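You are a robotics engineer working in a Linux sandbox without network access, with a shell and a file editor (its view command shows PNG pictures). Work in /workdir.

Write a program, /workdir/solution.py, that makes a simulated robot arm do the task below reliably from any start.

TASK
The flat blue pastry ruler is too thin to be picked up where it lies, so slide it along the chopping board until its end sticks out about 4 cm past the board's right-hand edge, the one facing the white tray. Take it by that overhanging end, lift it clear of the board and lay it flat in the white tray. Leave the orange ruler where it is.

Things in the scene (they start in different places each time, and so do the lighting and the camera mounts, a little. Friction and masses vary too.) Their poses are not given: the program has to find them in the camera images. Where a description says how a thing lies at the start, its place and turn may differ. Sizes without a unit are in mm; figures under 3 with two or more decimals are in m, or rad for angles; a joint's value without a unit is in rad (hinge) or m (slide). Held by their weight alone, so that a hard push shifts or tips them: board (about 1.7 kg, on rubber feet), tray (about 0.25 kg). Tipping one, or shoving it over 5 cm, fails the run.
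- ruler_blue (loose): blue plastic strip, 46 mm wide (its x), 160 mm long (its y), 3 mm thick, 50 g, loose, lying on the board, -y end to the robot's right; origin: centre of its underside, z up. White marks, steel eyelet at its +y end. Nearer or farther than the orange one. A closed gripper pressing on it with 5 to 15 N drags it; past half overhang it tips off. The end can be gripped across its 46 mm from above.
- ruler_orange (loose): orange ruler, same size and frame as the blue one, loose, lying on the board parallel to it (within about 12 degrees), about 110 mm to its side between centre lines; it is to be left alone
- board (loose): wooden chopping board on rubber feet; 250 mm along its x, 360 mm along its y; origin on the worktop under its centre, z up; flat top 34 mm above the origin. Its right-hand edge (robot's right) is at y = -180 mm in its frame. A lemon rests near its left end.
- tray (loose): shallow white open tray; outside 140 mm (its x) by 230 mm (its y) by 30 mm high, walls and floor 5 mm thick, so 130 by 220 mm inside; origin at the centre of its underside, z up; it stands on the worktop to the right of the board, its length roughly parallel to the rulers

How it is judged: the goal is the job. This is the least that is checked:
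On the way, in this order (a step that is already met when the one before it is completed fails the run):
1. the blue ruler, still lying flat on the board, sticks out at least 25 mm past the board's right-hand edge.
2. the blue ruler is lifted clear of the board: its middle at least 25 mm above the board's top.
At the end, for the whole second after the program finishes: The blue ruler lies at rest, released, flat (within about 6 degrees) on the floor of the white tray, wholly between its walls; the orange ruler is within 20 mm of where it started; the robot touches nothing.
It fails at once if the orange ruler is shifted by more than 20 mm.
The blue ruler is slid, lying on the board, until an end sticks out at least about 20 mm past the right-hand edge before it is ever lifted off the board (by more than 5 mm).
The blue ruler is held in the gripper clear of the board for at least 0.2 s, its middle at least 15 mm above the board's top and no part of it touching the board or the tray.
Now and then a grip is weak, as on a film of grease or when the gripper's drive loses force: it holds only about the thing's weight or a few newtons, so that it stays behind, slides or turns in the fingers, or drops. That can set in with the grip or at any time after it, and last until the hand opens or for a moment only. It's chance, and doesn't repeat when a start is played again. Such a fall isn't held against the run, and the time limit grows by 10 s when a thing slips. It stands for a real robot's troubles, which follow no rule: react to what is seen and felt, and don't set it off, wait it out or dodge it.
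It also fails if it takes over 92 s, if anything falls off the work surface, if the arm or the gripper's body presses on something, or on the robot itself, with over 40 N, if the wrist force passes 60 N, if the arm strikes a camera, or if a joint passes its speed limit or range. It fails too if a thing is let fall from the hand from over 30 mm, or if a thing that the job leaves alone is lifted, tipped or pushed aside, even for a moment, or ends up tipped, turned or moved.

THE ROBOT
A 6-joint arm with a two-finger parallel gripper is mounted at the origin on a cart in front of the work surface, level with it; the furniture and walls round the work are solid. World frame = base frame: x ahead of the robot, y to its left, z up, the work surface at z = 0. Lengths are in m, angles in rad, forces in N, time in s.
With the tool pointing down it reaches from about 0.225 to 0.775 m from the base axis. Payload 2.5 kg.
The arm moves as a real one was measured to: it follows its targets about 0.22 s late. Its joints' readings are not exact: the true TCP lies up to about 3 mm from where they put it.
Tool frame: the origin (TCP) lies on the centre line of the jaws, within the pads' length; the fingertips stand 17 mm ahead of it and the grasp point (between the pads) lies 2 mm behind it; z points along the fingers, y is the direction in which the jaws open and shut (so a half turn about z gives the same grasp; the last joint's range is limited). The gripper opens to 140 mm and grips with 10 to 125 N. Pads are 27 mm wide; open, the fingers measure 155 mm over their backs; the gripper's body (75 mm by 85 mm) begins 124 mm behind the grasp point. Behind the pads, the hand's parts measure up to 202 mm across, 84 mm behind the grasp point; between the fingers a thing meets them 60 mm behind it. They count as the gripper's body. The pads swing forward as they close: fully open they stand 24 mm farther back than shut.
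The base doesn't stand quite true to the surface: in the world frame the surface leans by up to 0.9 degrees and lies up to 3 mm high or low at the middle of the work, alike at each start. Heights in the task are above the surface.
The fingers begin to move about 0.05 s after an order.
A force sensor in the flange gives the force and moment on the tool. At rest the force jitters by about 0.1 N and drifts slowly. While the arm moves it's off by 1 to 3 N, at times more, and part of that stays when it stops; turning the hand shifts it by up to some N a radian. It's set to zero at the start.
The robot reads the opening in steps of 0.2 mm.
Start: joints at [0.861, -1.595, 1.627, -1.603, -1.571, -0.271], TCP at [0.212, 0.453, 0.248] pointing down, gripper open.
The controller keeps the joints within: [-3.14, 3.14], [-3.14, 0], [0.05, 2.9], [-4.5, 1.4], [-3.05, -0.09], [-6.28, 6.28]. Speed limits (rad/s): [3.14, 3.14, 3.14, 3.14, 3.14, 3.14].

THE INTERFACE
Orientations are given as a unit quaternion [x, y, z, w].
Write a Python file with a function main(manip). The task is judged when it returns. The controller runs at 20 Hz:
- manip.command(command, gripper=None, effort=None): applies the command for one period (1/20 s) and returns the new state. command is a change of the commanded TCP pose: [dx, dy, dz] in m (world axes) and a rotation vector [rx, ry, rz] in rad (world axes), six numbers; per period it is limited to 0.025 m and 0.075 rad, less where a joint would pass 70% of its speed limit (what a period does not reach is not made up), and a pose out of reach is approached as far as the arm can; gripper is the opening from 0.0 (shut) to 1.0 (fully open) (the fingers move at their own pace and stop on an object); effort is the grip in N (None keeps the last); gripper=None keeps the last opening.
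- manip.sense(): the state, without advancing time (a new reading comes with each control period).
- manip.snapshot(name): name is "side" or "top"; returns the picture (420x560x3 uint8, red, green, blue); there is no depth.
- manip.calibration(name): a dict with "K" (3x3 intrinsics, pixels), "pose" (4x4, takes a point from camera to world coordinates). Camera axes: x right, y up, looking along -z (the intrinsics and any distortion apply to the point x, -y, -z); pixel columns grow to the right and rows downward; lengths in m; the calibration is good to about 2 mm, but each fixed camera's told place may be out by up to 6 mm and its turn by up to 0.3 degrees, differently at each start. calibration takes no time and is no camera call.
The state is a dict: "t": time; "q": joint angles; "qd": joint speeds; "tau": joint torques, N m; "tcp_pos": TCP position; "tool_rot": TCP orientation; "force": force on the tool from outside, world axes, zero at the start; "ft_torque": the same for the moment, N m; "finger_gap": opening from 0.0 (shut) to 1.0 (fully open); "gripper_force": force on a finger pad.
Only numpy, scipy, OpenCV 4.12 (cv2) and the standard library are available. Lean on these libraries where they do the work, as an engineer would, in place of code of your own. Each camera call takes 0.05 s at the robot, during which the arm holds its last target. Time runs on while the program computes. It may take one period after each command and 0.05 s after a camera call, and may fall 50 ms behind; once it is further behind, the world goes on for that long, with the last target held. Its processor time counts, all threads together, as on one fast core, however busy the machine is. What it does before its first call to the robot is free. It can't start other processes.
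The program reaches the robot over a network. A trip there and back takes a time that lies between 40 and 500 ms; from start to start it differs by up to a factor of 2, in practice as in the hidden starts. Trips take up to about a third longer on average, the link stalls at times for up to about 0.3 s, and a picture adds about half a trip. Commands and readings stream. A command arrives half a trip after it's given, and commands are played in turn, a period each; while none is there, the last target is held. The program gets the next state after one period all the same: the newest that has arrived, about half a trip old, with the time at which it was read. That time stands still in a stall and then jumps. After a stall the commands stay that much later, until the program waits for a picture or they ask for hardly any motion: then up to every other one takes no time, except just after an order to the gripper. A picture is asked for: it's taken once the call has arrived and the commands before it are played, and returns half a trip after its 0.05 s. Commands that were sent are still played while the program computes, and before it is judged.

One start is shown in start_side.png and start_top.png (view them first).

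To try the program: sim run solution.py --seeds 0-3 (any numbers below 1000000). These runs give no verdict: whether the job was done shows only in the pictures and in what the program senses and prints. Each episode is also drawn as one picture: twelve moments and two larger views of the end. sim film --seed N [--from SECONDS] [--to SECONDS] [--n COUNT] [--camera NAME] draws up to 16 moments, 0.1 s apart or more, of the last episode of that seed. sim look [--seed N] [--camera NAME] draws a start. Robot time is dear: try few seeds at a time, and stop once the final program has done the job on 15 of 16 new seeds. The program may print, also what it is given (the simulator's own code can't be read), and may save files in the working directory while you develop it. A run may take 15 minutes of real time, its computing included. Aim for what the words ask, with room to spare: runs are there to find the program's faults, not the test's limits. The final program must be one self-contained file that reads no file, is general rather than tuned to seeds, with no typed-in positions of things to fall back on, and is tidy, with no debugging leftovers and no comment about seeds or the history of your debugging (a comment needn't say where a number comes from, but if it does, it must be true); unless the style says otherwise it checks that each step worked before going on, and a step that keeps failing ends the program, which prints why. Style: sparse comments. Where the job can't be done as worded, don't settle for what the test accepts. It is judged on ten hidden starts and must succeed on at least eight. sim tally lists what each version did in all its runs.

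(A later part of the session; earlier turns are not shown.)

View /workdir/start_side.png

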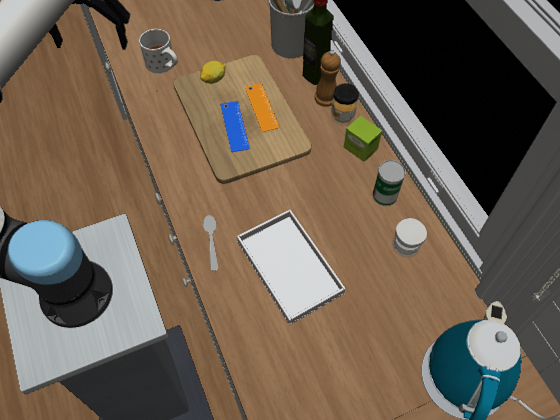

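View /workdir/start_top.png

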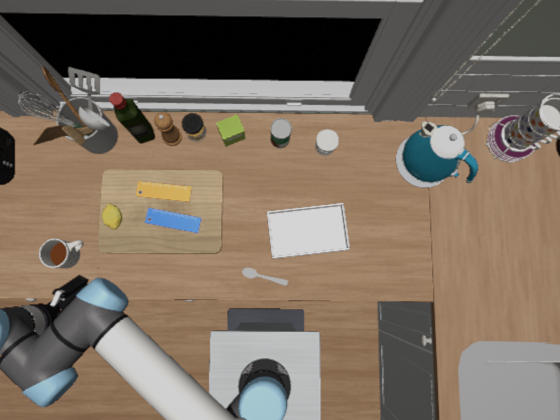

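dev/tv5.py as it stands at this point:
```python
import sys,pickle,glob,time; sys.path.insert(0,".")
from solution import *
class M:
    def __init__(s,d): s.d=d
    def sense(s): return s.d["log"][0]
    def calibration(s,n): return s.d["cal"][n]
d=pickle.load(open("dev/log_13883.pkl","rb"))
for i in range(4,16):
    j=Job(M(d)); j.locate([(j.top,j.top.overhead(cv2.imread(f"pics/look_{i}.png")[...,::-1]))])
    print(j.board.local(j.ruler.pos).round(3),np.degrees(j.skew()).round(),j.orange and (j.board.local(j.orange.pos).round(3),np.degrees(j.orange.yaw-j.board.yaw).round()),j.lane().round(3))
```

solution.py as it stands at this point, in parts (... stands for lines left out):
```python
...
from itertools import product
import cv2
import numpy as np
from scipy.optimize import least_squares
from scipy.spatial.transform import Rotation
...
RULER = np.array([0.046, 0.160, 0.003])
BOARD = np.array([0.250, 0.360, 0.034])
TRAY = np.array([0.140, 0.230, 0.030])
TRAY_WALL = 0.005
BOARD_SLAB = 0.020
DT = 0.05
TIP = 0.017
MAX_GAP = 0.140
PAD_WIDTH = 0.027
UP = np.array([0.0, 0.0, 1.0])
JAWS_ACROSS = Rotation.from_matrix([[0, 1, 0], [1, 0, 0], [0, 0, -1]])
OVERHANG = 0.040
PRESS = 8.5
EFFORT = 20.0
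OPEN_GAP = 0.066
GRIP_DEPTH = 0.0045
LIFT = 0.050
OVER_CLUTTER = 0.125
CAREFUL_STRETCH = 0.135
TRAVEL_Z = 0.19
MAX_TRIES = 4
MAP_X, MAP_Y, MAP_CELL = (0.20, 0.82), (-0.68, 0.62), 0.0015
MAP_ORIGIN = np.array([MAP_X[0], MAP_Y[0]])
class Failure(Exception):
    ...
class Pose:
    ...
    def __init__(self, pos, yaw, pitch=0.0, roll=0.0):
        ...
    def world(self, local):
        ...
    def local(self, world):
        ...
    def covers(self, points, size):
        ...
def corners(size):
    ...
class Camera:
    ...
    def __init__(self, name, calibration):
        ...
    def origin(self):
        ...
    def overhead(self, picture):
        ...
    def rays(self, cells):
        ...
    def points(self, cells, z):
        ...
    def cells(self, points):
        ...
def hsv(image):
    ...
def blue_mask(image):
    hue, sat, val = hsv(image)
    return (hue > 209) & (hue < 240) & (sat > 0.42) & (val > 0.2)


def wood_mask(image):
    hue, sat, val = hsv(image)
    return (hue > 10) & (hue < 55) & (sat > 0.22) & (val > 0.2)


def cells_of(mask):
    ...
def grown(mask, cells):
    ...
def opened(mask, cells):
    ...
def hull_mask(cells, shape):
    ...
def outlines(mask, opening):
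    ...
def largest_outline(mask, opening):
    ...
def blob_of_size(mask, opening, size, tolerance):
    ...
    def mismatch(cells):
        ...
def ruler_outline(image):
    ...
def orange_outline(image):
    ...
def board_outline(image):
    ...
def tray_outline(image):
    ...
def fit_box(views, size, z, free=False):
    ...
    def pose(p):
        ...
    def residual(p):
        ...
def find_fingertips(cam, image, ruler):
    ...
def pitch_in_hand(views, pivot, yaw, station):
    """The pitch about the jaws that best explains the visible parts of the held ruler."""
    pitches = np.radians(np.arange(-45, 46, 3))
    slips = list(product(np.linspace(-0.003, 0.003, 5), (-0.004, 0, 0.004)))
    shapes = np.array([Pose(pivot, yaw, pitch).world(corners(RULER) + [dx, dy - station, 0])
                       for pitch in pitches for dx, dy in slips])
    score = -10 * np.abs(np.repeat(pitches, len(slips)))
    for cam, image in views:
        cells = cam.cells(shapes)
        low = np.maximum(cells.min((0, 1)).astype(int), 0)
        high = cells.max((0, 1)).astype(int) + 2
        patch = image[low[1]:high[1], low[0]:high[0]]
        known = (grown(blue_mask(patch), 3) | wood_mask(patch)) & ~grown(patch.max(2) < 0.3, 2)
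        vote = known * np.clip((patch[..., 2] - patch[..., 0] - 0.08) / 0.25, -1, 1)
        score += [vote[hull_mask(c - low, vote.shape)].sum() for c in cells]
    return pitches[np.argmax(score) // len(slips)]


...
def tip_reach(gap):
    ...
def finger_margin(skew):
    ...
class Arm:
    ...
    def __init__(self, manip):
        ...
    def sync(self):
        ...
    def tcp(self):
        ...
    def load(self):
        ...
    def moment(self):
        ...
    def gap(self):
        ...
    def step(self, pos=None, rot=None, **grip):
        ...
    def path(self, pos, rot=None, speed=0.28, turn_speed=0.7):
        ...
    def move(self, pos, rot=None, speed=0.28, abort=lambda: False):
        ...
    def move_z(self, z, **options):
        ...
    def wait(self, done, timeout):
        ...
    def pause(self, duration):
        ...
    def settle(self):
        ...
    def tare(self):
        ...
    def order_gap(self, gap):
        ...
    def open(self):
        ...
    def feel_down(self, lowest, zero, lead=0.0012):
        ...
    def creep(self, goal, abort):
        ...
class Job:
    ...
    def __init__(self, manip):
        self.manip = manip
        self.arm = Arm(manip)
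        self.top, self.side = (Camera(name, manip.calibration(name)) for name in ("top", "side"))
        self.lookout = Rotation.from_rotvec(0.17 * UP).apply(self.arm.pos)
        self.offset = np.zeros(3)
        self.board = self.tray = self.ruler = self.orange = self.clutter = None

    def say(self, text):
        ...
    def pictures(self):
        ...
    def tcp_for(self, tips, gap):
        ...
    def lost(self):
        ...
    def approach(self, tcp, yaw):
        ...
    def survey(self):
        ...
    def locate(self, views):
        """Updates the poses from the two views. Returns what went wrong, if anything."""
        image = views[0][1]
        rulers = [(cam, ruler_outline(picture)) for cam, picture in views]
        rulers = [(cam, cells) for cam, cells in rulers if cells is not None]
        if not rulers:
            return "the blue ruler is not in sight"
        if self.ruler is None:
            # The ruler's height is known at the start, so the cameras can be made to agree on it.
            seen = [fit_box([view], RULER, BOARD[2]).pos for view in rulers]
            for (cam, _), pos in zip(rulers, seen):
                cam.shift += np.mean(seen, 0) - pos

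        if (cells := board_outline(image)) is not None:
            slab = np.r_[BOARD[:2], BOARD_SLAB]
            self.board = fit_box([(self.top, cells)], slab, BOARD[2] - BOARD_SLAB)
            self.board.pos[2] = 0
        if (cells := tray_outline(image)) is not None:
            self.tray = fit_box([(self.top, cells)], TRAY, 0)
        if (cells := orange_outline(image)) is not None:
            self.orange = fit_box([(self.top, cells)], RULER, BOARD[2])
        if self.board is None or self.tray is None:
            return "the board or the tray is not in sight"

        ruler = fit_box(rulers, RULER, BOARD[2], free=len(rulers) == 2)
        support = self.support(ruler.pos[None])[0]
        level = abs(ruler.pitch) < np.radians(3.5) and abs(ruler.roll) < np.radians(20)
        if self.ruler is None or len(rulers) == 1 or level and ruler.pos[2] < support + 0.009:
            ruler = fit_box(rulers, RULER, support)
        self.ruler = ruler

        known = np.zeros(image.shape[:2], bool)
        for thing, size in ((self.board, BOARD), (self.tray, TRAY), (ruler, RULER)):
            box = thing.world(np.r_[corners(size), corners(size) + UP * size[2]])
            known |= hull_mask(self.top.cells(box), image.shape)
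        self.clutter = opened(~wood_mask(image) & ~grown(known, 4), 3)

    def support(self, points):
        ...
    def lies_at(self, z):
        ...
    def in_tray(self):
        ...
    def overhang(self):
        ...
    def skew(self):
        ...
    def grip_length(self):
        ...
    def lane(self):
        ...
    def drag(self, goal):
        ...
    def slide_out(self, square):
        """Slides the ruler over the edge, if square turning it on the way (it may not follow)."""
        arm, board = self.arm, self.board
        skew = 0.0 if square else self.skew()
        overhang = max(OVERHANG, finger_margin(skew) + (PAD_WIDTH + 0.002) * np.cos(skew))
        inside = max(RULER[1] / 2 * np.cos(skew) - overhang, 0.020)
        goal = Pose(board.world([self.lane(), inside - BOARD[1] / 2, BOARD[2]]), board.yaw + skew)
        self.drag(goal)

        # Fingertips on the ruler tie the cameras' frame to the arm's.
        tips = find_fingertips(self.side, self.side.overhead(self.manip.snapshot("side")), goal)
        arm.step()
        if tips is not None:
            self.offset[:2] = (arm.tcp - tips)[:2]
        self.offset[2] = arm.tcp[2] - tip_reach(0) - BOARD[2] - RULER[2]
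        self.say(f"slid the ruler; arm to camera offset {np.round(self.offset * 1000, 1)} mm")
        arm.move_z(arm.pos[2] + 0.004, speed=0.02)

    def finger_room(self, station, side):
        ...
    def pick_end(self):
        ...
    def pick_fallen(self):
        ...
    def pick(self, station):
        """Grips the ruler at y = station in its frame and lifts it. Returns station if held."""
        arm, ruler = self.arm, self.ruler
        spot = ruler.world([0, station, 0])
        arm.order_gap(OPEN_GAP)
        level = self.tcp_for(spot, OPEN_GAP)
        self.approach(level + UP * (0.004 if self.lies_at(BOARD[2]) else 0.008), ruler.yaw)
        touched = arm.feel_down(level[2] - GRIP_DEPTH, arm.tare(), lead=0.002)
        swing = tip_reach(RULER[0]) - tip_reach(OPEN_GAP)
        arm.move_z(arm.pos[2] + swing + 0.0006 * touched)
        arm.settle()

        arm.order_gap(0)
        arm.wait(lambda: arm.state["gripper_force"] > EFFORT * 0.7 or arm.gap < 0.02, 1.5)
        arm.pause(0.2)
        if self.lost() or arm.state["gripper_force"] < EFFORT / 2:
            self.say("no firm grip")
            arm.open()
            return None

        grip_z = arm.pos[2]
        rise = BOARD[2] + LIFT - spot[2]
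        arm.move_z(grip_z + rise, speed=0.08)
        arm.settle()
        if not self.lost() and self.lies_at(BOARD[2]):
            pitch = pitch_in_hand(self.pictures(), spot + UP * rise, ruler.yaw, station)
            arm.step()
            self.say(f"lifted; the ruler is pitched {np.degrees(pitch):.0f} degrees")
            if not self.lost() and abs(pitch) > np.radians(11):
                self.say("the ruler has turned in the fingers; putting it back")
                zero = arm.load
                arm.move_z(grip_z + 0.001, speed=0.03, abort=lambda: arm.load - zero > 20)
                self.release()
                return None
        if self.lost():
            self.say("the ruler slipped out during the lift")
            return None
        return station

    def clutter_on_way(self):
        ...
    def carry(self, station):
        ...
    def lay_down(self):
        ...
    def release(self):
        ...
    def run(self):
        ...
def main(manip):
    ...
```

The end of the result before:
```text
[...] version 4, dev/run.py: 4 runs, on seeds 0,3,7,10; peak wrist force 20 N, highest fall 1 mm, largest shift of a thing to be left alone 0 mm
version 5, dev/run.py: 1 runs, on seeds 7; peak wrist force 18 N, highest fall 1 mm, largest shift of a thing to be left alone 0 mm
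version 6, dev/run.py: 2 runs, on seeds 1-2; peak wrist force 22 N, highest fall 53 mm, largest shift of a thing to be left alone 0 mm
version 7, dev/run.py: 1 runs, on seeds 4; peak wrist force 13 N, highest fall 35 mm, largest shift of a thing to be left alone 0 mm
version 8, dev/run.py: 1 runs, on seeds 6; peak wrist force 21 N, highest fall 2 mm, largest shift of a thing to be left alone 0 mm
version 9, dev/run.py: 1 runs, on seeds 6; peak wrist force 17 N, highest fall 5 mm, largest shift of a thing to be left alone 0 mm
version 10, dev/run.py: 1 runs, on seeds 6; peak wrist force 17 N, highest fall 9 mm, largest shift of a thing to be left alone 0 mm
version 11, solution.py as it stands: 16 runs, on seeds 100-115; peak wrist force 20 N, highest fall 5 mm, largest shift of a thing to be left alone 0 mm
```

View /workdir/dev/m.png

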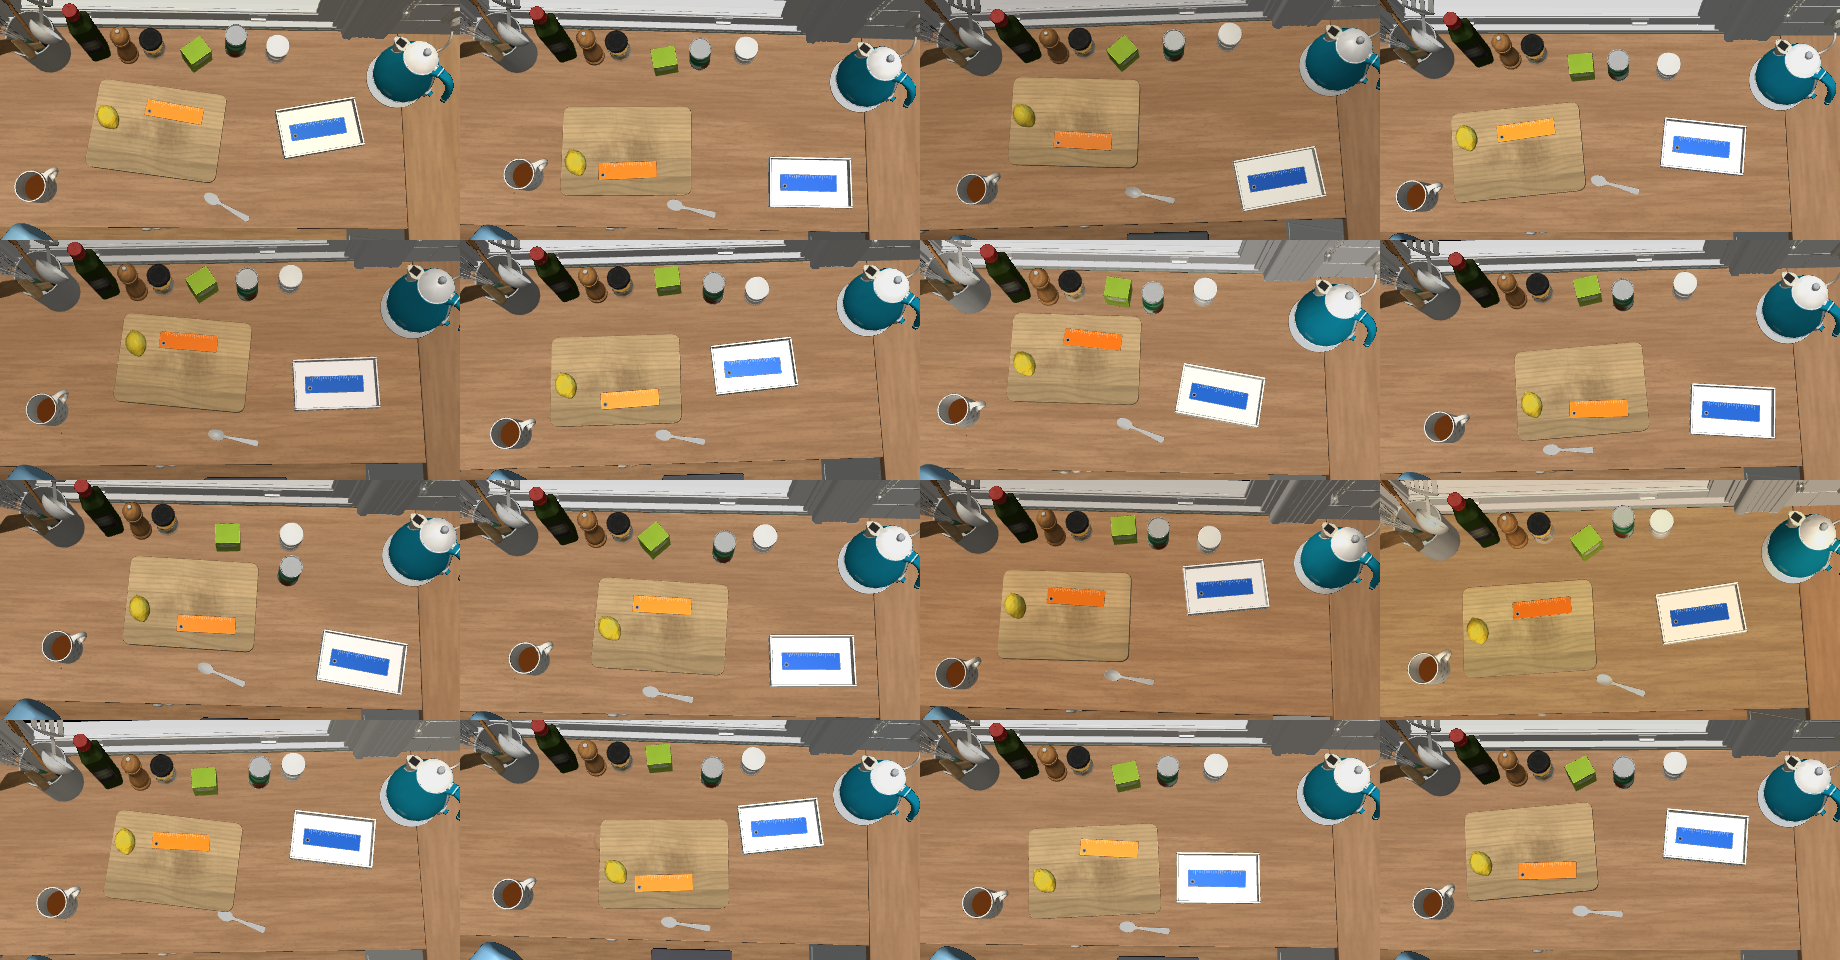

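```bash
cd /workdir; sim film --seed 110 --from 25 --to 29 --n 12; cat > dev/tv6.py <<'E'
import sys,pickle,subprocess; sys.path.insert(0,".")
from solution import *
class M:
    def __init__(s,d): s.d=d
    def sense(s): return s.d["log"][0]
    def calibration(s,n): return s.d["cal"][n]
d=pickle.load(open("dev/log_13883.pkl","rb")); bad=0
for seed in range(200,240):
  for n in("top","side"):
    f=subprocess.run(["sim","look","--seed",str(seed),"--camera",n],capture_output=True,text=True).stdout.split()[-1]
    j=Job(M(d)); cam=getattr(j,n); im=cam.overhead(cv2.imread(f)[...,::-1])
    if n=="side":
        if ruler_outline(im) is None: print(seed,"side no ruler",f); bad+=1
        continue
    r=j.locate([(cam,im)])
    if r or j.orange is None or not j.lies_at(BOARD[2]): print(seed,r,j.orange,f); bad+=1
    else: print(seed,(j.board.local(j.ruler.pos)[:2]*1e3).round(),np.degrees(j.skew()).round(),(j.board.local(j.tray.pos)[:2]*1e3).round(),np.degrees(j.tray.yaw).round())
print("bad",bad)
E
python3 dev/tv6.py
```

View /workdir/pics/part_2_110.png

```text
picture: /workdir/pics/part_2_110.png
200 [-66. -36.] 17.0 [  63. -661.] -12.0
201 [-37. -61.] -2.0 [ -28. -533.] 3.0
202 [ 24. -90.] -2.0 [ -95. -537.] -10.0
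203 [-72.  81.] 10.0 [  17. -429.] 3.0
204 [-21. -55.] -3.0 [  86. -572.] -2.0
205 [-45.  44.] 0.0 [ -51. -344.] -8.0
206 [ 67. -36.] -19.0 [ 131. -430.] 0.0
207 [62. -4.] 15.0 [ 148. -446.] -4.0
208 [ 54. -26.] 23.0 [  81. -347.] -12.0
209 [79.  4.] -5.0 [ 236. -436.] -9.0
210 [88.  5.] 0.0 [ -69. -638.] 9.0
211 [-54.   5.] -2.0 [ -88. -488.] -10.0
212 [ 31. -49.] 10.0 [ -13. -436.] -6.0
213 [-57. -72.] 6.0 [-141. -519.] -3.0
214 [25. -5.] -1.0 [ -49. -368.] 1.0
215 [-64. -37.] -18.0 [-106. -430.] 3.0
215 side no ruler /workdir/pics/look_47.png
216 [ 41. -49.] -10.0 [  25. -467.] -5.0
217 [ 70. -79.] -1.0 [-123. -544.] 1.0
218 [ 54. -42.] 8.0 [ -35. -362.] -1.0
219 [ 51. -85.] -5.0 [ -30. -408.] 7.0
220 [ 76. -36.] 3.0 [ -70. -406.] -0.0
221 [-40. -32.] 10.0 [-100. -576.] 8.0
222 [-61. -58.] 3.0 [  50. -372.] 4.0
223 [ 68. -27.] 4.0 [-115. -384.] 3.0
224 [-64.  18.] 16.0 [ 174. -480.] 2.0
225 [-68. -14.] 8.0 [ -11. -553.] 6.0
226 [-68. -17.] 15.0 [  59. -425.] -11.0
227 [40. -2.] 13.0 [ -61. -453.] 1.0
228 [-60. -52.] -6.0 [ 114. -469.] 6.0
229 [-65.  64.] 20.0 [ -40. -413.] 5.0
230 [ 47. -80.] 2.0 [-116. -469.] -1.0
231 [ 59. -40.] 17.0 [  76. -586.] 6.0
232 [-60.  82.] 14.0 [  52. -417.] -4.0
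233 [-68. -15.] 7.0 [ 181. -514.] -1.0
234 [ 38. -32.] -4.0 [ 187. -436.] 9.0
235 [ 57. -84.] 10.0 [ 111. -367.] 6.0
236 [-65. -25.] 2.0 [  -3. -448.] -2.0
237 [-44. -86.] -1.0 [ -88. -359.] -9.0
238 [-38. -38.] -11.0 [-108. -488.] -12.0
239 [-58.  -3.] -1.0 [ -68. -453.] -9.0
bad 1
```

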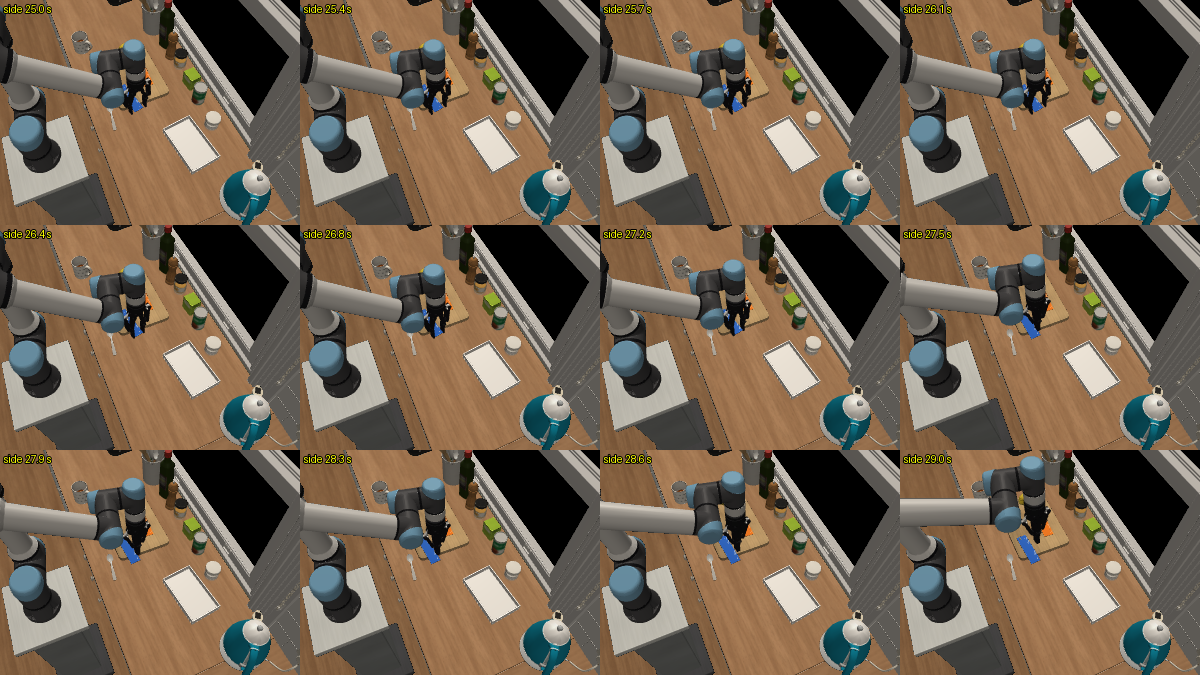

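View /workdir/pics/look_47.png

```bash
cd /workdir; python3 -c "
import cv2,numpy as np
for i in range(16,96):
    im=cv2.imread(f'pics/look_{i}.png'); h=cv2.cvtColor(im.astype(np.float32)/255,cv2.COLOR_BGR2HSV)
    m=((h[...,0]>200)&(h[...,0]<245)&(h[...,1]>.35)&(h[...,2]>.25)).astype(np.uint8)
    m=cv2.erode(m,np.ones((5,5)))
    n,l,st,c=cv2.connectedComponentsWithStats(m)
    print(i,[(st[k,4],c[k].round().tolist(),np.median(h[l==k],0).astype(float).round(2).tolist()) for k in range(1,n) if st[k,4]>150])
" | sed 's/np.int32//g'
```

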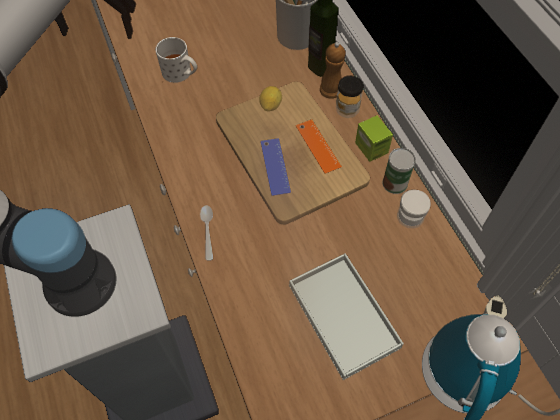

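```text
16 [((524), [165.0, 244.0], [216.28, 0.69, 0.74])]
17 [((516), [215.0, 132.0], [218.25, 0.83, 0.76]), ((2824), [54.0, 248.0], [201.48, 0.38, 0.83])]
18 [((506), [211.0, 225.0], [216.0, 0.63, 0.75])]
19 [((596), [247.0, 161.0], [224.39, 0.66, 0.74]), ((2410), [46.0, 256.0], [202.4, 0.38, 0.77])]
20 [((503), [224.0, 224.0], [216.35, 0.64, 0.64])]
21 [((673), [262.0, 167.0], [218.1, 0.83, 0.64]), ((3074), [53.0, 237.0], [202.06, 0.4, 0.65])]
22 [((545), [175.0, 249.0], [216.2, 0.71, 0.66])]
23 [((558), [203.0, 143.0], [217.05, 0.83, 0.71])]
24 [((516), [177.0, 223.0], [217.12, 0.72, 0.64])]
25 [((559), [234.0, 124.0], [217.94, 0.84, 0.64]), ((3121), [51.0, 246.0], [203.44, 0.41, 0.62])]
26 [((508), [238.0, 214.0], [217.83, 0.74, 0.48])]
27 [((619), [265.0, 170.0], [217.3, 0.83, 0.53]), ((2259), [44.0, 249.0], [201.05, 0.38, 0.58])]
28 [((432), [209.0, 212.0], [222.24, 0.6, 0.64])]
29 [((566), [269.0, 155.0], [223.77, 0.67, 0.71])]
30 [((445), [179.0, 223.0], [217.24, 0.71, 0.64])]
31 [((463), [232.0, 126.0], [221.71, 0.72, 0.58]), ((1922), [44.0, 258.0], [200.95, 0.38, 0.67])]
32 [((374), [233.0, 190.0], [216.47, 0.63, 0.64])]
33 [((542), [273.0, 157.0], [217.76, 0.8, 0.69]), ((2528), [36.0, 249.0], [201.82, 0.36, 0.71])]
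34 [((475), [190.0, 226.0], [219.8, 0.6, 0.64])]
35 [((482), [239.0, 131.0], [223.8, 0.67, 0.58]), ((1903), [41.0, 245.0], [202.35, 0.37, 0.57])]
36 [((469), [153.0, 192.0], [215.45, 0.64, 0.67])]
37 [((423), [249.0, 94.0], [218.18, 0.81, 0.59])]
38 [((509), [211.0, 215.0], [217.95, 0.73, 0.64])]
39 [((578), [257.0, 159.0], [222.24, 0.71, 0.69]), ((3244), [44.0, 256.0], [202.5, 0.4, 0.7])]
40 [((387), [220.0, 218.0], [226.29, 0.53, 0.53])]
41 [((432), [245.0, 153.0], [227.41, 0.59, 0.54])]
42 [((441), [206.0, 222.0], [218.13, 0.53, 0.71])]
43 [((443), [234.0, 156.0], [221.58, 0.68, 0.65]), ((906), [33.0, 259.0], [201.29, 0.36, 0.67])]
44 [((514), [198.0, 226.0], [219.41, 0.58, 0.69])]
45 [((579), [232.0, 138.0], [223.22, 0.68, 0.83])]
46 [((432), [229.0, 201.0], [215.15, 0.58, 0.67])]
47 [((358), [274.0, 171.0], [237.5, 0.37, 0.51])]
48 [((478), [231.0, 203.0], [216.39, 0.66, 0.72])]
49 [((654), [261.0, 156.0], [222.22, 0.69, 0.76]), ((2659), [32.0, 241.0], [202.19, 0.37, 0.79])]
50 [((467), [212.0, 163.0], [216.96, 0.68, 0.64])]
51 [((436), [300.0, 136.0], [216.96, 0.83, 0.66])]
52 [((448), [228.0, 188.0], [217.74, 0.72, 0.67])]
53 [((593), [287.0, 158.0], [217.96, 0.78, 0.74]), ((1283), [39.0, 255.0], [200.83, 0.38, 0.75])]
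54 [((466), [231.0, 186.0], [218.18, 0.57, 0.75])]
55 [((620), [291.0, 164.0], [220.6, 0.75, 0.69]), ((3165), [46.0, 266.0], [201.82, 0.38, 0.68])]
56 [((333), [254.0, 185.0], [219.26, 0.49, 0.66])]
57 [((545), [322.0, 176.0], [216.85, 0.79, 0.63])]
58 [((393), [196.0, 245.0], [222.53, 0.53, 0.58])]
59 [((518), [219.0, 159.0], [217.8, 0.83, 0.6]), ((2692), [45.0, 256.0], [201.56, 0.38, 0.69])]
60 [((409), [239.0, 230.0], [219.1, 0.5, 0.69])]
61 [((701), [250.0, 182.0], [218.14, 0.79, 0.7]), ((2852), [36.0, 249.0], [201.82, 0.37, 0.71])]
62 [((433), [258.0, 187.0], [215.88, 0.71, 0.6])]
63 [((522), [307.0, 170.0], [222.0, 0.66, 0.54]), ((702), [41.0, 247.0], [200.36, 0.37, 0.6])]
64 [((508), [166.0, 259.0], [217.36, 0.57, 0.72])]
65 [((531), [175.0, 126.0], [219.59, 0.74, 0.78])]
66 [((519), [195.0, 226.0], [216.28, 0.62, 0.67])]
67 [((518), [234.0, 140.0], [217.45, 0.82, 0.67])]
68 [((474), [216.0, 245.0], [216.49, 0.58, 0.65])]
69 [((588), [222.0, 163.0], [215.46, 0.8, 0.75])]
70 [((372), [210.0, 190.0], [221.16, 0.55, 0.62])]
71 [((405), [289.0, 147.0], [223.64, 0.64, 0.6]), ((2985), [45.0, 245.0], [202.0, 0.37, 0.63])]
72 [((429), [196.0, 256.0], [218.18, 0.6, 0.58])]
73 [((504), [188.0, 159.0], [216.9, 0.83, 0.53])]
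74 [((440), [154.0, 238.0], [217.88, 0.66, 0.57])]
75 [((410), [211.0, 114.0], [216.0, 0.82, 0.57])]
76 [((501), [249.0, 199.0], [215.8, 0.62, 0.75])]
77 [((597), [289.0, 189.0], [222.1, 0.69, 0.71])]
78 [((350), [173.0, 196.0], [222.56, 0.55, 0.62])]
79 [((458), [278.0, 106.0], [217.33, 0.83, 0.64]), ((2873), [55.0, 235.0], [202.06, 0.39, 0.71])]
80 [((504), [173.0, 236.0], [215.29, 0.63, 0.74])]
81 [((524), [216.0, 132.0], [217.06, 0.82, 0.82]), ((974), [42.0, 243.0], [200.8, 0.36, 0.81])]
82 [((471), [180.0, 261.0], [216.0, 0.7, 0.59])]
83 [((460), [194.0, 126.0], [216.69, 0.82, 0.57])]
84 [((514), [200.0, 218.0], [218.42, 0.73, 0.62])]
85 [((594), [241.0, 144.0], [218.54, 0.83, 0.72]), ((3045), [45.0, 256.0], [202.37, 0.41, 0.66])]
86 [((468), [262.0, 204.0], [218.06, 0.6, 0.6])]
87 [((611), [290.0, 194.0], [216.36, 0.8, 0.64])]
88 [((516), [193.0, 229.0], [216.3, 0.64, 0.72])]
89 [((568), [242.0, 124.0], [218.44, 0.82, 0.8]), ((795), [70.0, 250.0], [202.4, 0.39, 0.42])]
90 [((485), [247.0, 214.0], [217.09, 0.67, 0.65])]
91 [((603), [288.0, 180.0], [218.18, 0.81, 0.58]), ((2843), [54.0, 226.0], [202.04, 0.39, 0.62])]
92 [((516), [221.0, 234.0], [217.84, 0.7, 0.62])]
93 [((685), [248.0, 168.0], [218.75, 0.84, 0.67]), ((3116), [49.0, 248.0], [202.94, 0.41, 0.66])]
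94 [((507), [229.0, 219.0], [216.67, 0.61, 0.69])]
95 [((642), [259.0, 180.0], [218.06, 0.83, 0.64]), ((1437), [42.0, 256.0], [200.87, 0.38, 0.71])]
```

```bash
cd /workdir; python3 - <<'E'
s=open("solution.py").read()
def rep(a,b):
    global s
    assert s.count(a)==1,a
    s=s.replace(a,b)
rep('''    hue, sat, val = hsv(image)
    return (hue > 209) & (hue < 240) & (sat > 0.42) & (val > 0.2)''','''    # Glare turns the ruler a pale violet.
    hue, sat, val = hsv(image)
    return (hue > 209) & (hue < 290) & (sat > 0.22) & (val > 0.3)''')
rep('''        known = (grown(blue_mask(patch), 3) | wood_mask(patch)) & ~grown(patch.max(2) < 0.3, 2)
        vote = known * np.clip((patch[..., 2] - patch[..., 0] - 0.08) / 0.25, -1, 1)
''','''        ruler, blue = opened(blue_mask(patch), 3) > 0, patch[..., 2] - patch[..., 0]
        known = (grown(ruler, 3) | wood_mask(patch)) & ~grown(patch.max(2) < 0.3, 2)
        levels = [-0.2, np.median(blue[ruler]) if ruler.any() else 0.3]
        vote = known * np.interp(blue, levels, [-1, 1])
''')
rep('''        self.offset = np.zeros(3)
''','''        self.offset = np.zeros(3)
        self.cameras_agree = False
''')
rep('''                cam.shift += np.mean(seen, 0) - pos
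''','''                cam.shift += np.mean(seen, 0) - pos
            self.cameras_agree = len(seen) == 2
''')
rep("        if tips is not None:\n","        if tips is not None and self.cameras_agree:\n")
open("solution.py","w").write(s)
E
cat > dev/tv7.py <<'E'
import sys,pickle,glob; sys.path.insert(0,".")
from solution import *
class M:
    def __init__(s,d): s.d=d
    def sense(s): return s.d["log"][0]
    def calibration(s,n): return s.d["cal"][n]
for f in sorted(glob.glob("dev/log_*.pkl")):
  if "13883" in f: continue
  d=pickle.load(open(f,"rb")); j=Job(M(d)); P=d["pics"]; o=[]
  for i in range(len(P)-1):
    if P[i][0]=="top":
        V=[(j.top,j.top.overhead(P[i][1])),(j.side,j.side.overhead(P[i+1][1]))]
        if P[i][2]["tcp_pos"][2]>.24: j.locate(V); o.append(str((j.board.local(j.ruler.pos)*1e3).round())+"T"*int(j.in_tray()))
        else:
            st=np.clip(j.grip_length()-.0135,.012,.018)-.08
            o.append("pitch %.0f"%np.degrees(pitch_in_hand(V,j.ruler.world([0,st,.05]),j.ruler.yaw,st)))
  print(f,*o)
d=pickle.load(open("dev/log_13883.pkl","rb")); j=Job(M(d)); S=[]
for i in range(16,96):
    cam=j.side if i%2 else j.top
    c=ruler_outline(cam.overhead(cv2.imread(f"pics/look_{i}.png")[...,::-1]))
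    if c is None: print(i,"none"); continue
    S.append(np.sort(cv2.minAreaRect(c)[1])*1.5)
print(len(S),np.min(S,0),np.max(S,0))
E
python3 dev/tv7.py
```

```text
dev/log_21165.pkl [ 69. -25.  34.] [  64. -138.   34.] pitch 0 [ -11. -341.   15.] [ -37. -407.    5.]T
dev/log_50615.pkl [ 60. -44.  34.] [  61. -139.   34.] pitch 0 [   1. -333.    5.]T
dev/log_59231.pkl [ 44. -53.  34.] [  44. -139.   34.] pitch -6 [   4. -335.    5.]T
dev/log_61345.pkl [71. 27. 34.] [  64. -140.   34.] pitch 0 [  73. -481.    5.]T
dev/log_66577.pkl [ 41. -23.  34.] [  46. -134.   34.] [  47. -158.   34.] pitch -18 [  46. -158.   34.] pitch 0 [  47. -478.    5.]T
dev/log_73806.pkl [79. -4. 34.] [  66. -140.   34.] pitch -6 [ -77. -424.    5.]T
dev/log_78169.pkl [ 63. -61.  34.] [  63. -139.   34.] pitch 0 [  40. -239.   16.] [ -17. -464.    5.]T
dev/log_90167.pkl [-73.   1.  34.] [ -65. -140.   34.] pitch 0 [ -23. -363.   13.] [   8. -515.    5.]T
80 [ 43.5        154.62469482] [ 47.42542362 164.57954407]
```

```bash
cd /workdir; sed -i 's/levels = \[-0.2, np.median/levels = [-0.28, np.median/; s/abs(pitch) > np.radians(11)/abs(pitch) > np.radians(13)/' solution.py; python3 dev/tv7.py | grep -o "pitch [-0-9]*" | xargs; sim run solution.py --seeds 215 | grep -v drawn; sim run solution.py --seeds 300-307 | grep -v drawn
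```

```text
pitch 0 pitch 0 pitch 0 pitch 0 pitch -18 pitch 0 pitch -3 pitch 0 pitch 3
seed 215: ran (48.97 s, 0.06 s of it while the program computed)
  peaks (forces smoothed over 0.04 s; joint_speed as a share of its limit): {'wrist_N': 15.58, 'joint_speed': 0.42}
  printed:
      2.2 s  the ruler overhangs by -67 mm, -18 degrees askew
     14.2 s  slid the ruler; arm to camera offset [-2.5 -6.5  1.2] mm
     19.0 s  the ruler overhangs by 38 mm, -10 degrees askew
     29.2 s  lifted; the ruler is pitched 0 degrees
     41.0 s  releasing the ruler
     47.5 s  done: the ruler lies flat in the tray, (-1, -1) mm from its centre
1 run
seed 300: ran (48.9 s)
  peaks (forces smoothed over 0.04 s; joint_speed as a share of its limit): {'wrist_N': 21.91, 'joint_speed': 0.55}
  printed:
      2.1 s  the ruler overhangs by -31 mm, 2 degrees askew
     13.7 s  slid the ruler; arm to camera offset [ 0.6 -0.   0.7] mm
     18.8 s  the ruler overhangs by 40 mm, 0 degrees askew
     29.1 s  lifted; the ruler is pitched 0 degrees
     41.2 s  releasing the ruler
     47.4 s  done: the ruler lies flat in the tray, (-1, 2) mm from its centre
seed 301: ran (51.02 s, 0.05 s of it while the program computed)
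  peaks (forces smoothed over 0.04 s; joint_speed as a share of its limit): {'wrist_N': 16.8, 'joint_speed': 0.43}
  printed:
      2.4 s  the ruler overhangs by -69 mm, 3 degrees askew
     15.2 s  slid the ruler; arm to camera offset [3.1 0.3 1.1] mm
     20.4 s  the ruler overhangs by 40 mm, 0 degrees askew
     31.7 s  lifted; the ruler is pitched 0 degrees
     42.8 s  releasing the ruler
     49.4 s  done: the ruler lies flat in the tray, (-0, -0) mm from its centre
seed 302: ran (67.79 s)
  peaks (forces smoothed over 0.04 s; joint_speed as a share of its limit): {'wrist_N': 18.55, 'joint_speed': 0.51}
  printed:
      1.9 s  the ruler overhangs by -26 mm, 17 degrees askew
     11.7 s  slid the ruler; arm to camera offset [-2.3  0.3  1.4] mm
     15.9 s  the ruler overhangs by 37 mm, 7 degrees askew
     24.6 s  the ruler slipped out during the lift
     28.6 s  the ruler overhangs by 44 mm, 5 degrees askew
     35.9 s  no firm grip
     40.5 s  the ruler overhangs by 44 mm, 4 degrees askew
     49.6 s  lifted; the ruler is pitched 0 degrees
     60.3 s  releasing the ruler
     66.3 s  done: the ruler lies flat in the tray, (-1, 1) mm from its centre
seed 303: ran (46.58 s, 0.05 s of it while the program computed)
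  peaks (forces smoothed over 0.04 s; joint_speed as a share of its limit): {'wrist_N': 15.62, 'joint_speed': 0.54}
  printed:
      2.0 s  the ruler overhangs by -54 mm, -4 degrees askew
     13.5 s  slid the ruler; arm to camera offset [-0.3 -0.5  0.7] mm
     18.4 s  the ruler overhangs by 40 mm, -0 degrees askew
     28.3 s  lifted; the ruler is pitched 0 degrees
     38.9 s  releasing the ruler
     45.1 s  done: the ruler lies flat in the tray, (-1, 1) mm from its centre
seed 304: ran (46.71 s)
  peaks (forces smoothed over 0.04 s; joint_speed as a share of its limit): {'wrist_N': 16.84, 'joint_speed': 0.5}
  printed:
      2.1 s  the ruler overhangs by -43 mm, 1 degrees askew
     13.3 s  slid the ruler; arm to camera offset [ 1.3 -2.1  1.3] mm
     17.9 s  the ruler overhangs by 40 mm, 0 degrees askew
     27.8 s  lifted; the ruler is pitched 0 degrees
     38.9 s  releasing the ruler
     45.2 s  done: the ruler lies flat in the tray, (-1, 1) mm from its centre
seed 305: ran (49.56 s, 0.05 s of it while the program computed)
  peaks (forces smoothed over 0.04 s; joint_speed as a share of its limit): {'wrist_N': 14.09, 'joint_speed': 0.45}
  printed:
      2.4 s  the ruler overhangs by -83 mm, -9 degrees askew
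     14.3 s  slid the ruler; arm to camera offset [ 1.  -2.2  1.9] mm
     19.0 s  the ruler overhangs by 40 mm, -0 degrees askew
     29.4 s  lifted; the ruler is pitched 0 degrees
     41.5 s  releasing the ruler
     48.0 s  done: the ruler lies flat in the tray, (-1, 2) mm from its centre
seed 306: ran (75.03 s, 0.06 s of it while the program computed)
  peaks (forces smoothed over 0.04 s; joint_speed as a share of its limit): {'wrist_N': 16.11, 'joint_speed': 0.52}
  printed:
      2.3 s  the ruler overhangs by -12 mm, -5 degrees askew
     12.9 s  slid the ruler; arm to camera offset [3.  0.9 1. ] mm
     17.8 s  the ruler overhangs by 40 mm, -0 degrees askew
     27.2 s  the ruler slipped out during the lift
     31.9 s  the ruler overhangs by 39 mm, -1 degrees askew
     41.3 s  the ruler slipped out during the lift
     46.0 s  the ruler overhangs by 42 mm, -9 degrees askew
     56.1 s  lifted; the ruler is pitched 0 degrees
     67.3 s  releasing the ruler
     73.5 s  done: the ruler lies flat in the tray, (-0, 1) mm from its centre
seed 307: ran (47.12 s, 0.05 s of it while the program computed)
  peaks (forces smoothed over 0.04 s; joint_speed as a share of its limit): {'wrist_N': 19.18, 'joint_speed': 0.43}
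  printed:
      2.0 s  the ruler overhangs by -78 mm, -5 degrees askew
     12.9 s  slid the ruler; arm to camera offset [-0.4 -5.3  2.4] mm
     17.6 s  the ruler overhangs by 40 mm, -0 degrees askew
     27.0 s  lifted; the ruler is pitched 0 degrees
     27.0 s  carrying high, over things in the way
     39.8 s  releasing the ruler
     45.6 s  done: the ruler lies flat in the tray, (-1, 2) mm from its centre
8 run
```

```bash
cd /workdir; sim film --seed 306 --from 25 --to 27 --n 16; cat solution.py dev/rec.py > dev/run.py; sim run dev/run.py --seeds 302 | grep -v drawn; sim run dev/run.py --seeds 306 | grep -v drawn; sim tally | tail -2
```

```text
picture: /workdir/pics/part_3_306.png
seed 302: ran (43.97 s, 0.21 s of it while the program computed)
  peaks (forces smoothed over 0.04 s; joint_speed as a share of its limit): {'wrist_N': 18.54, 'joint_speed': 0.53}
  printed:
      2.1 s  the ruler overhangs by -26 mm, 17 degrees askew
     11.8 s  slid the ruler; arm to camera offset [-2.   0.5  1.4] mm
     16.1 s  the ruler overhangs by 37 mm, 7 degrees askew
     25.4 s  lifted; the ruler is pitched 0 degrees
     36.4 s  releasing the ruler
     42.5 s  done: the ruler lies flat in the tray, (-1, 1) mm from its centre
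    /workdir/dev/log_48637.pkl
1 run
seed 306: ran (47.6 s, 0.22 s of it while the program computed)
  peaks (forces smoothed over 0.04 s; joint_speed as a share of its limit): {'wrist_N': 16.66, 'joint_speed': 0.52}
  printed:
      2.4 s  the ruler overhangs by -12 mm, -5 degrees askew
     13.0 s  slid the ruler; arm to camera offset [2.7 0.7 1. ] mm
     17.9 s  the ruler overhangs by 40 mm, -0 degrees askew
     28.3 s  lifted; the ruler is pitched -3 degrees
     39.7 s  releasing the ruler
     46.1 s  done: the ruler lies flat in the tray, (-0, 1) mm from its centre
    /workdir/dev/log_74618.pkl
1 run
version 12, solution.py as it stands: 9 runs, on seeds 215,300-307; peak wrist force 22 N, highest fall 3 mm, largest shift of a thing to be left alone 0 mm
version 13, dev/run.py: 2 runs, on seeds 302,306; peak wrist force 18 N, highest fall 0 mm, largest shift of a thing to be left alone 0 mm
```

```bash
cd /workdir; sim run solution.py --seeds 308-315 | grep -v drawn; sim tally | tail -2; python3 -c "
import cv2,numpy as np,glob,os
I=[cv2.imread(min(glob.glob(f'pics/film_*_{s}.png'),key=os.path.getmtime))[675+90:675+330,60:520] for s in range(300,316)]
cv2.imwrite('dev/m.png',np.vstack([np.hstack(I[i:i+4]) for i in range(0,16,4)]))"; grep -n "#" solution.py
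```

View /workdir/dev/m.png

```text
seed 308: ran (46.72 s)
  peaks (forces smoothed over 0.04 s; joint_speed as a share of its limit): {'wrist_N': 20.83, 'joint_speed': 0.46}
  printed:
      2.2 s  the ruler overhangs by -69 mm, 6 degrees askew
     13.4 s  slid the ruler; arm to camera offset [4.8 0.4 2.1] mm
     17.7 s  the ruler overhangs by 39 mm, 5 degrees askew
     27.6 s  lifted; the ruler is pitched 0 degrees
     39.0 s  releasing the ruler
     45.2 s  done: the ruler lies flat in the tray, (-1, 2) mm from its centre
seed 309: ran (59.72 s)
  peaks (forces smoothed over 0.04 s; joint_speed as a share of its limit): {'wrist_N': 15.78, 'joint_speed': 0.39}
  printed:
      2.2 s  the ruler overhangs by -62 mm, -13 degrees askew
     13.4 s  slid the ruler; arm to camera offset [-5.8 -1.1  1.9] mm
     18.0 s  the ruler overhangs by 32 mm, -18 degrees askew
     25.3 s  slid the ruler; arm to camera offset [-5.7 -0.4  1.8] mm
     29.9 s  the ruler overhangs by 43 mm, -18 degrees askew
     40.0 s  lifted; the ruler is pitched 0 degrees
     51.7 s  releasing the ruler
     58.1 s  done: the ruler lies flat in the tray, (-2, 0) mm from its centre
seed 310: ran (48.91 s)
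  peaks (forces smoothed over 0.04 s; joint_speed as a share of its limit): {'wrist_N': 16.94, 'joint_speed': 0.52}
  printed:
      2.3 s  the ruler overhangs by -76 mm, 20 degrees askew
     14.4 s  slid the ruler; arm to camera offset [-0.2 -1.9  1.5] mm
     19.2 s  the ruler overhangs by 39 mm, 5 degrees askew
     29.8 s  lifted; the ruler is pitched 0 degrees
     41.0 s  releasing the ruler
     47.4 s  done: the ruler lies flat in the tray, (-2, -1) mm from its centre
seed 311: ran (46.79 s)
  peaks (forces smoothed over 0.04 s; joint_speed as a share of its limit): {'wrist_N': 16.45, 'joint_speed': 0.42}
  printed:
      2.2 s  the ruler overhangs by -92 mm, -6 degrees askew
     13.7 s  slid the ruler; arm to camera offset [-1.8 -4.7  1.8] mm
     18.0 s  the ruler overhangs by 39 mm, -3 degrees askew
     27.5 s  lifted; the ruler is pitched 0 degrees
     39.0 s  releasing the ruler
     45.3 s  done: the ruler lies flat in the tray, (-1, -0) mm from its centre
seed 312: ran (58.77 s)
  peaks (forces smoothed over 0.04 s; joint_speed as a share of its limit): {'wrist_N': 14.33, 'joint_speed': 0.36}
  printed:
      2.2 s  the ruler overhangs by -102 mm, -22 degrees askew
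     14.2 s  slid the ruler; arm to camera offset [0.3 3.6 1.9] mm
     18.7 s  the ruler overhangs by 33 mm, -18 degrees askew
     25.9 s  slid the ruler; arm to camera offset [0.  4.1 1.9] mm
     30.4 s  the ruler overhangs by 43 mm, -18 degrees askew
     40.3 s  lifted; the ruler is pitched 0 degrees
     51.3 s  releasing the ruler
     57.2 s  done: the ruler lies flat in the tray, (-2, 1) mm from its centre
seed 313: ran (51.28 s)
  peaks (forces smoothed over 0.04 s; joint_speed as a share of its limit): {'wrist_N': 16.44, 'joint_speed': 0.47}
  printed:
      2.4 s  the ruler overhangs by -26 mm, -5 degrees askew
     14.0 s  slid the ruler; arm to camera offset [ 1.2 -5.1  1.6] mm
     19.2 s  the ruler overhangs by 39 mm, -0 degrees askew
     30.2 s  lifted; the ruler is pitched 0 degrees
     42.9 s  releasing the ruler
     49.7 s  done: the ruler lies flat in the tray, (-0, 2) mm from its centre
seed 314: ran (49.33 s)
  peaks (forces smoothed over 0.04 s; joint_speed as a share of its limit): {'wrist_N': 13.74, 'joint_speed': 0.48}
  printed:
      2.1 s  the ruler overhangs by -136 mm, 11 degrees askew
     14.5 s  slid the ruler; arm to camera offset [-0.4 -0.3  1.9] mm
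     18.9 s  the ruler overhangs by 40 mm, 0 degrees askew
     28.5 s  lifted; the ruler is pitched 0 degrees
     28.5 s  carrying high, over things in the way
     41.5 s  releasing the ruler
     47.8 s  done: the ruler lies flat in the tray, (-2, 1) mm from its centre
seed 315: ran (47.19 s)
  peaks (forces smoothed over 0.04 s; joint_speed as a share of its limit): {'wrist_N': 17.08, 'joint_speed': 0.54}
  printed:
      2.2 s  the ruler overhangs by -85 mm, 19 degrees askew
     13.9 s  slid the ruler; arm to camera offset [-0.2 -1.2  1.6] mm
     18.4 s  the ruler overhangs by 38 mm, 5 degrees askew
     28.5 s  lifted; the ruler is pitched 0 degrees
     39.5 s  releasing the ruler
     45.7 s  done: the ruler lies flat in the tray, (-1, -1) mm from its centre
8 run
version 12, solution.py as it stands: 17 runs, on seeds 215,300-315; peak wrist force 22 N, highest fall 3 mm, largest shift of a thing to be left alone 0 mm
version 13, dev/run.py: 2 runs, on seeds 302,306; peak wrist force 18 N, highest fall 0 mm, largest shift of a thing to be left alone 0 mm
65:# ---------------------------------------------------------------- vision
105:    # Glare turns the ruler a pale violet.
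170:    # The board's wood is yellower than the worktop's.
248:# ---------------------------------------------------------------- motion
376:# ---------------------------------------------------------------- the job
430:            # The ruler's height is known at the start, so the cameras can be made to agree on it.
511:            # The arm yields more once the ruler slides, so the target has to sink further.
524:        # Fingertips on the ruler tie the cameras' frame to the arm's.
615:        # A ruler that droops in the fingers catches on the tray's wall in the last stretch.
```

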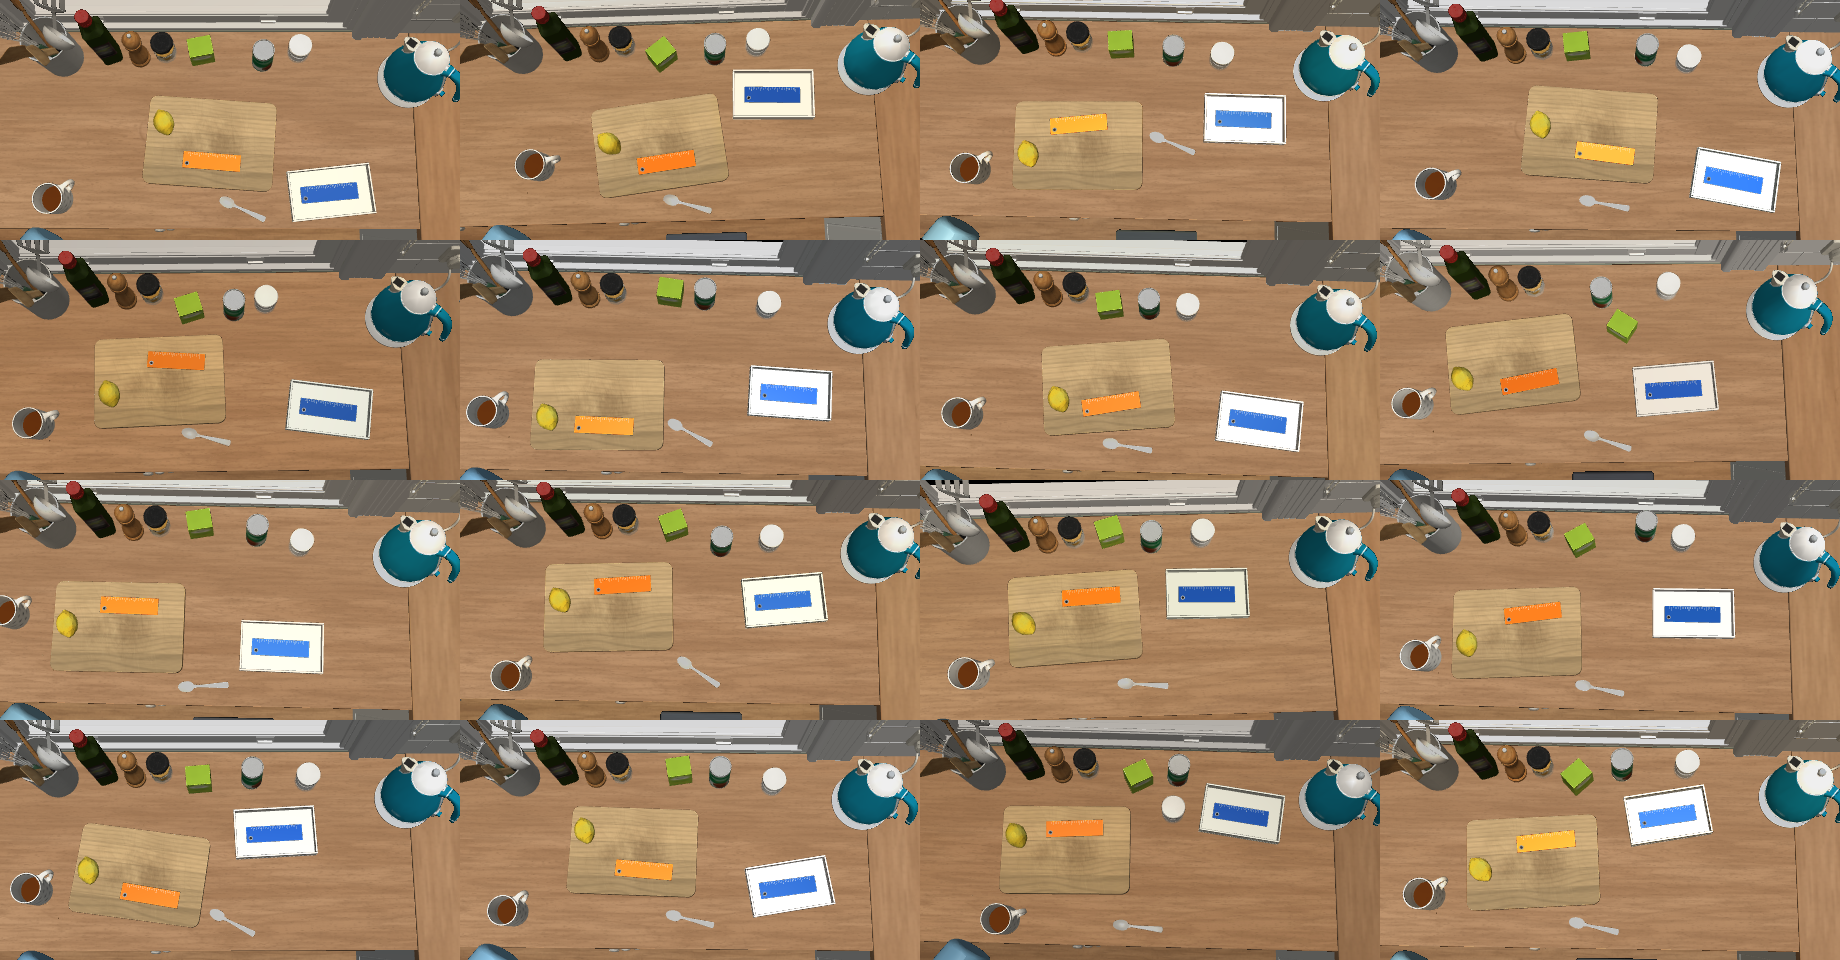

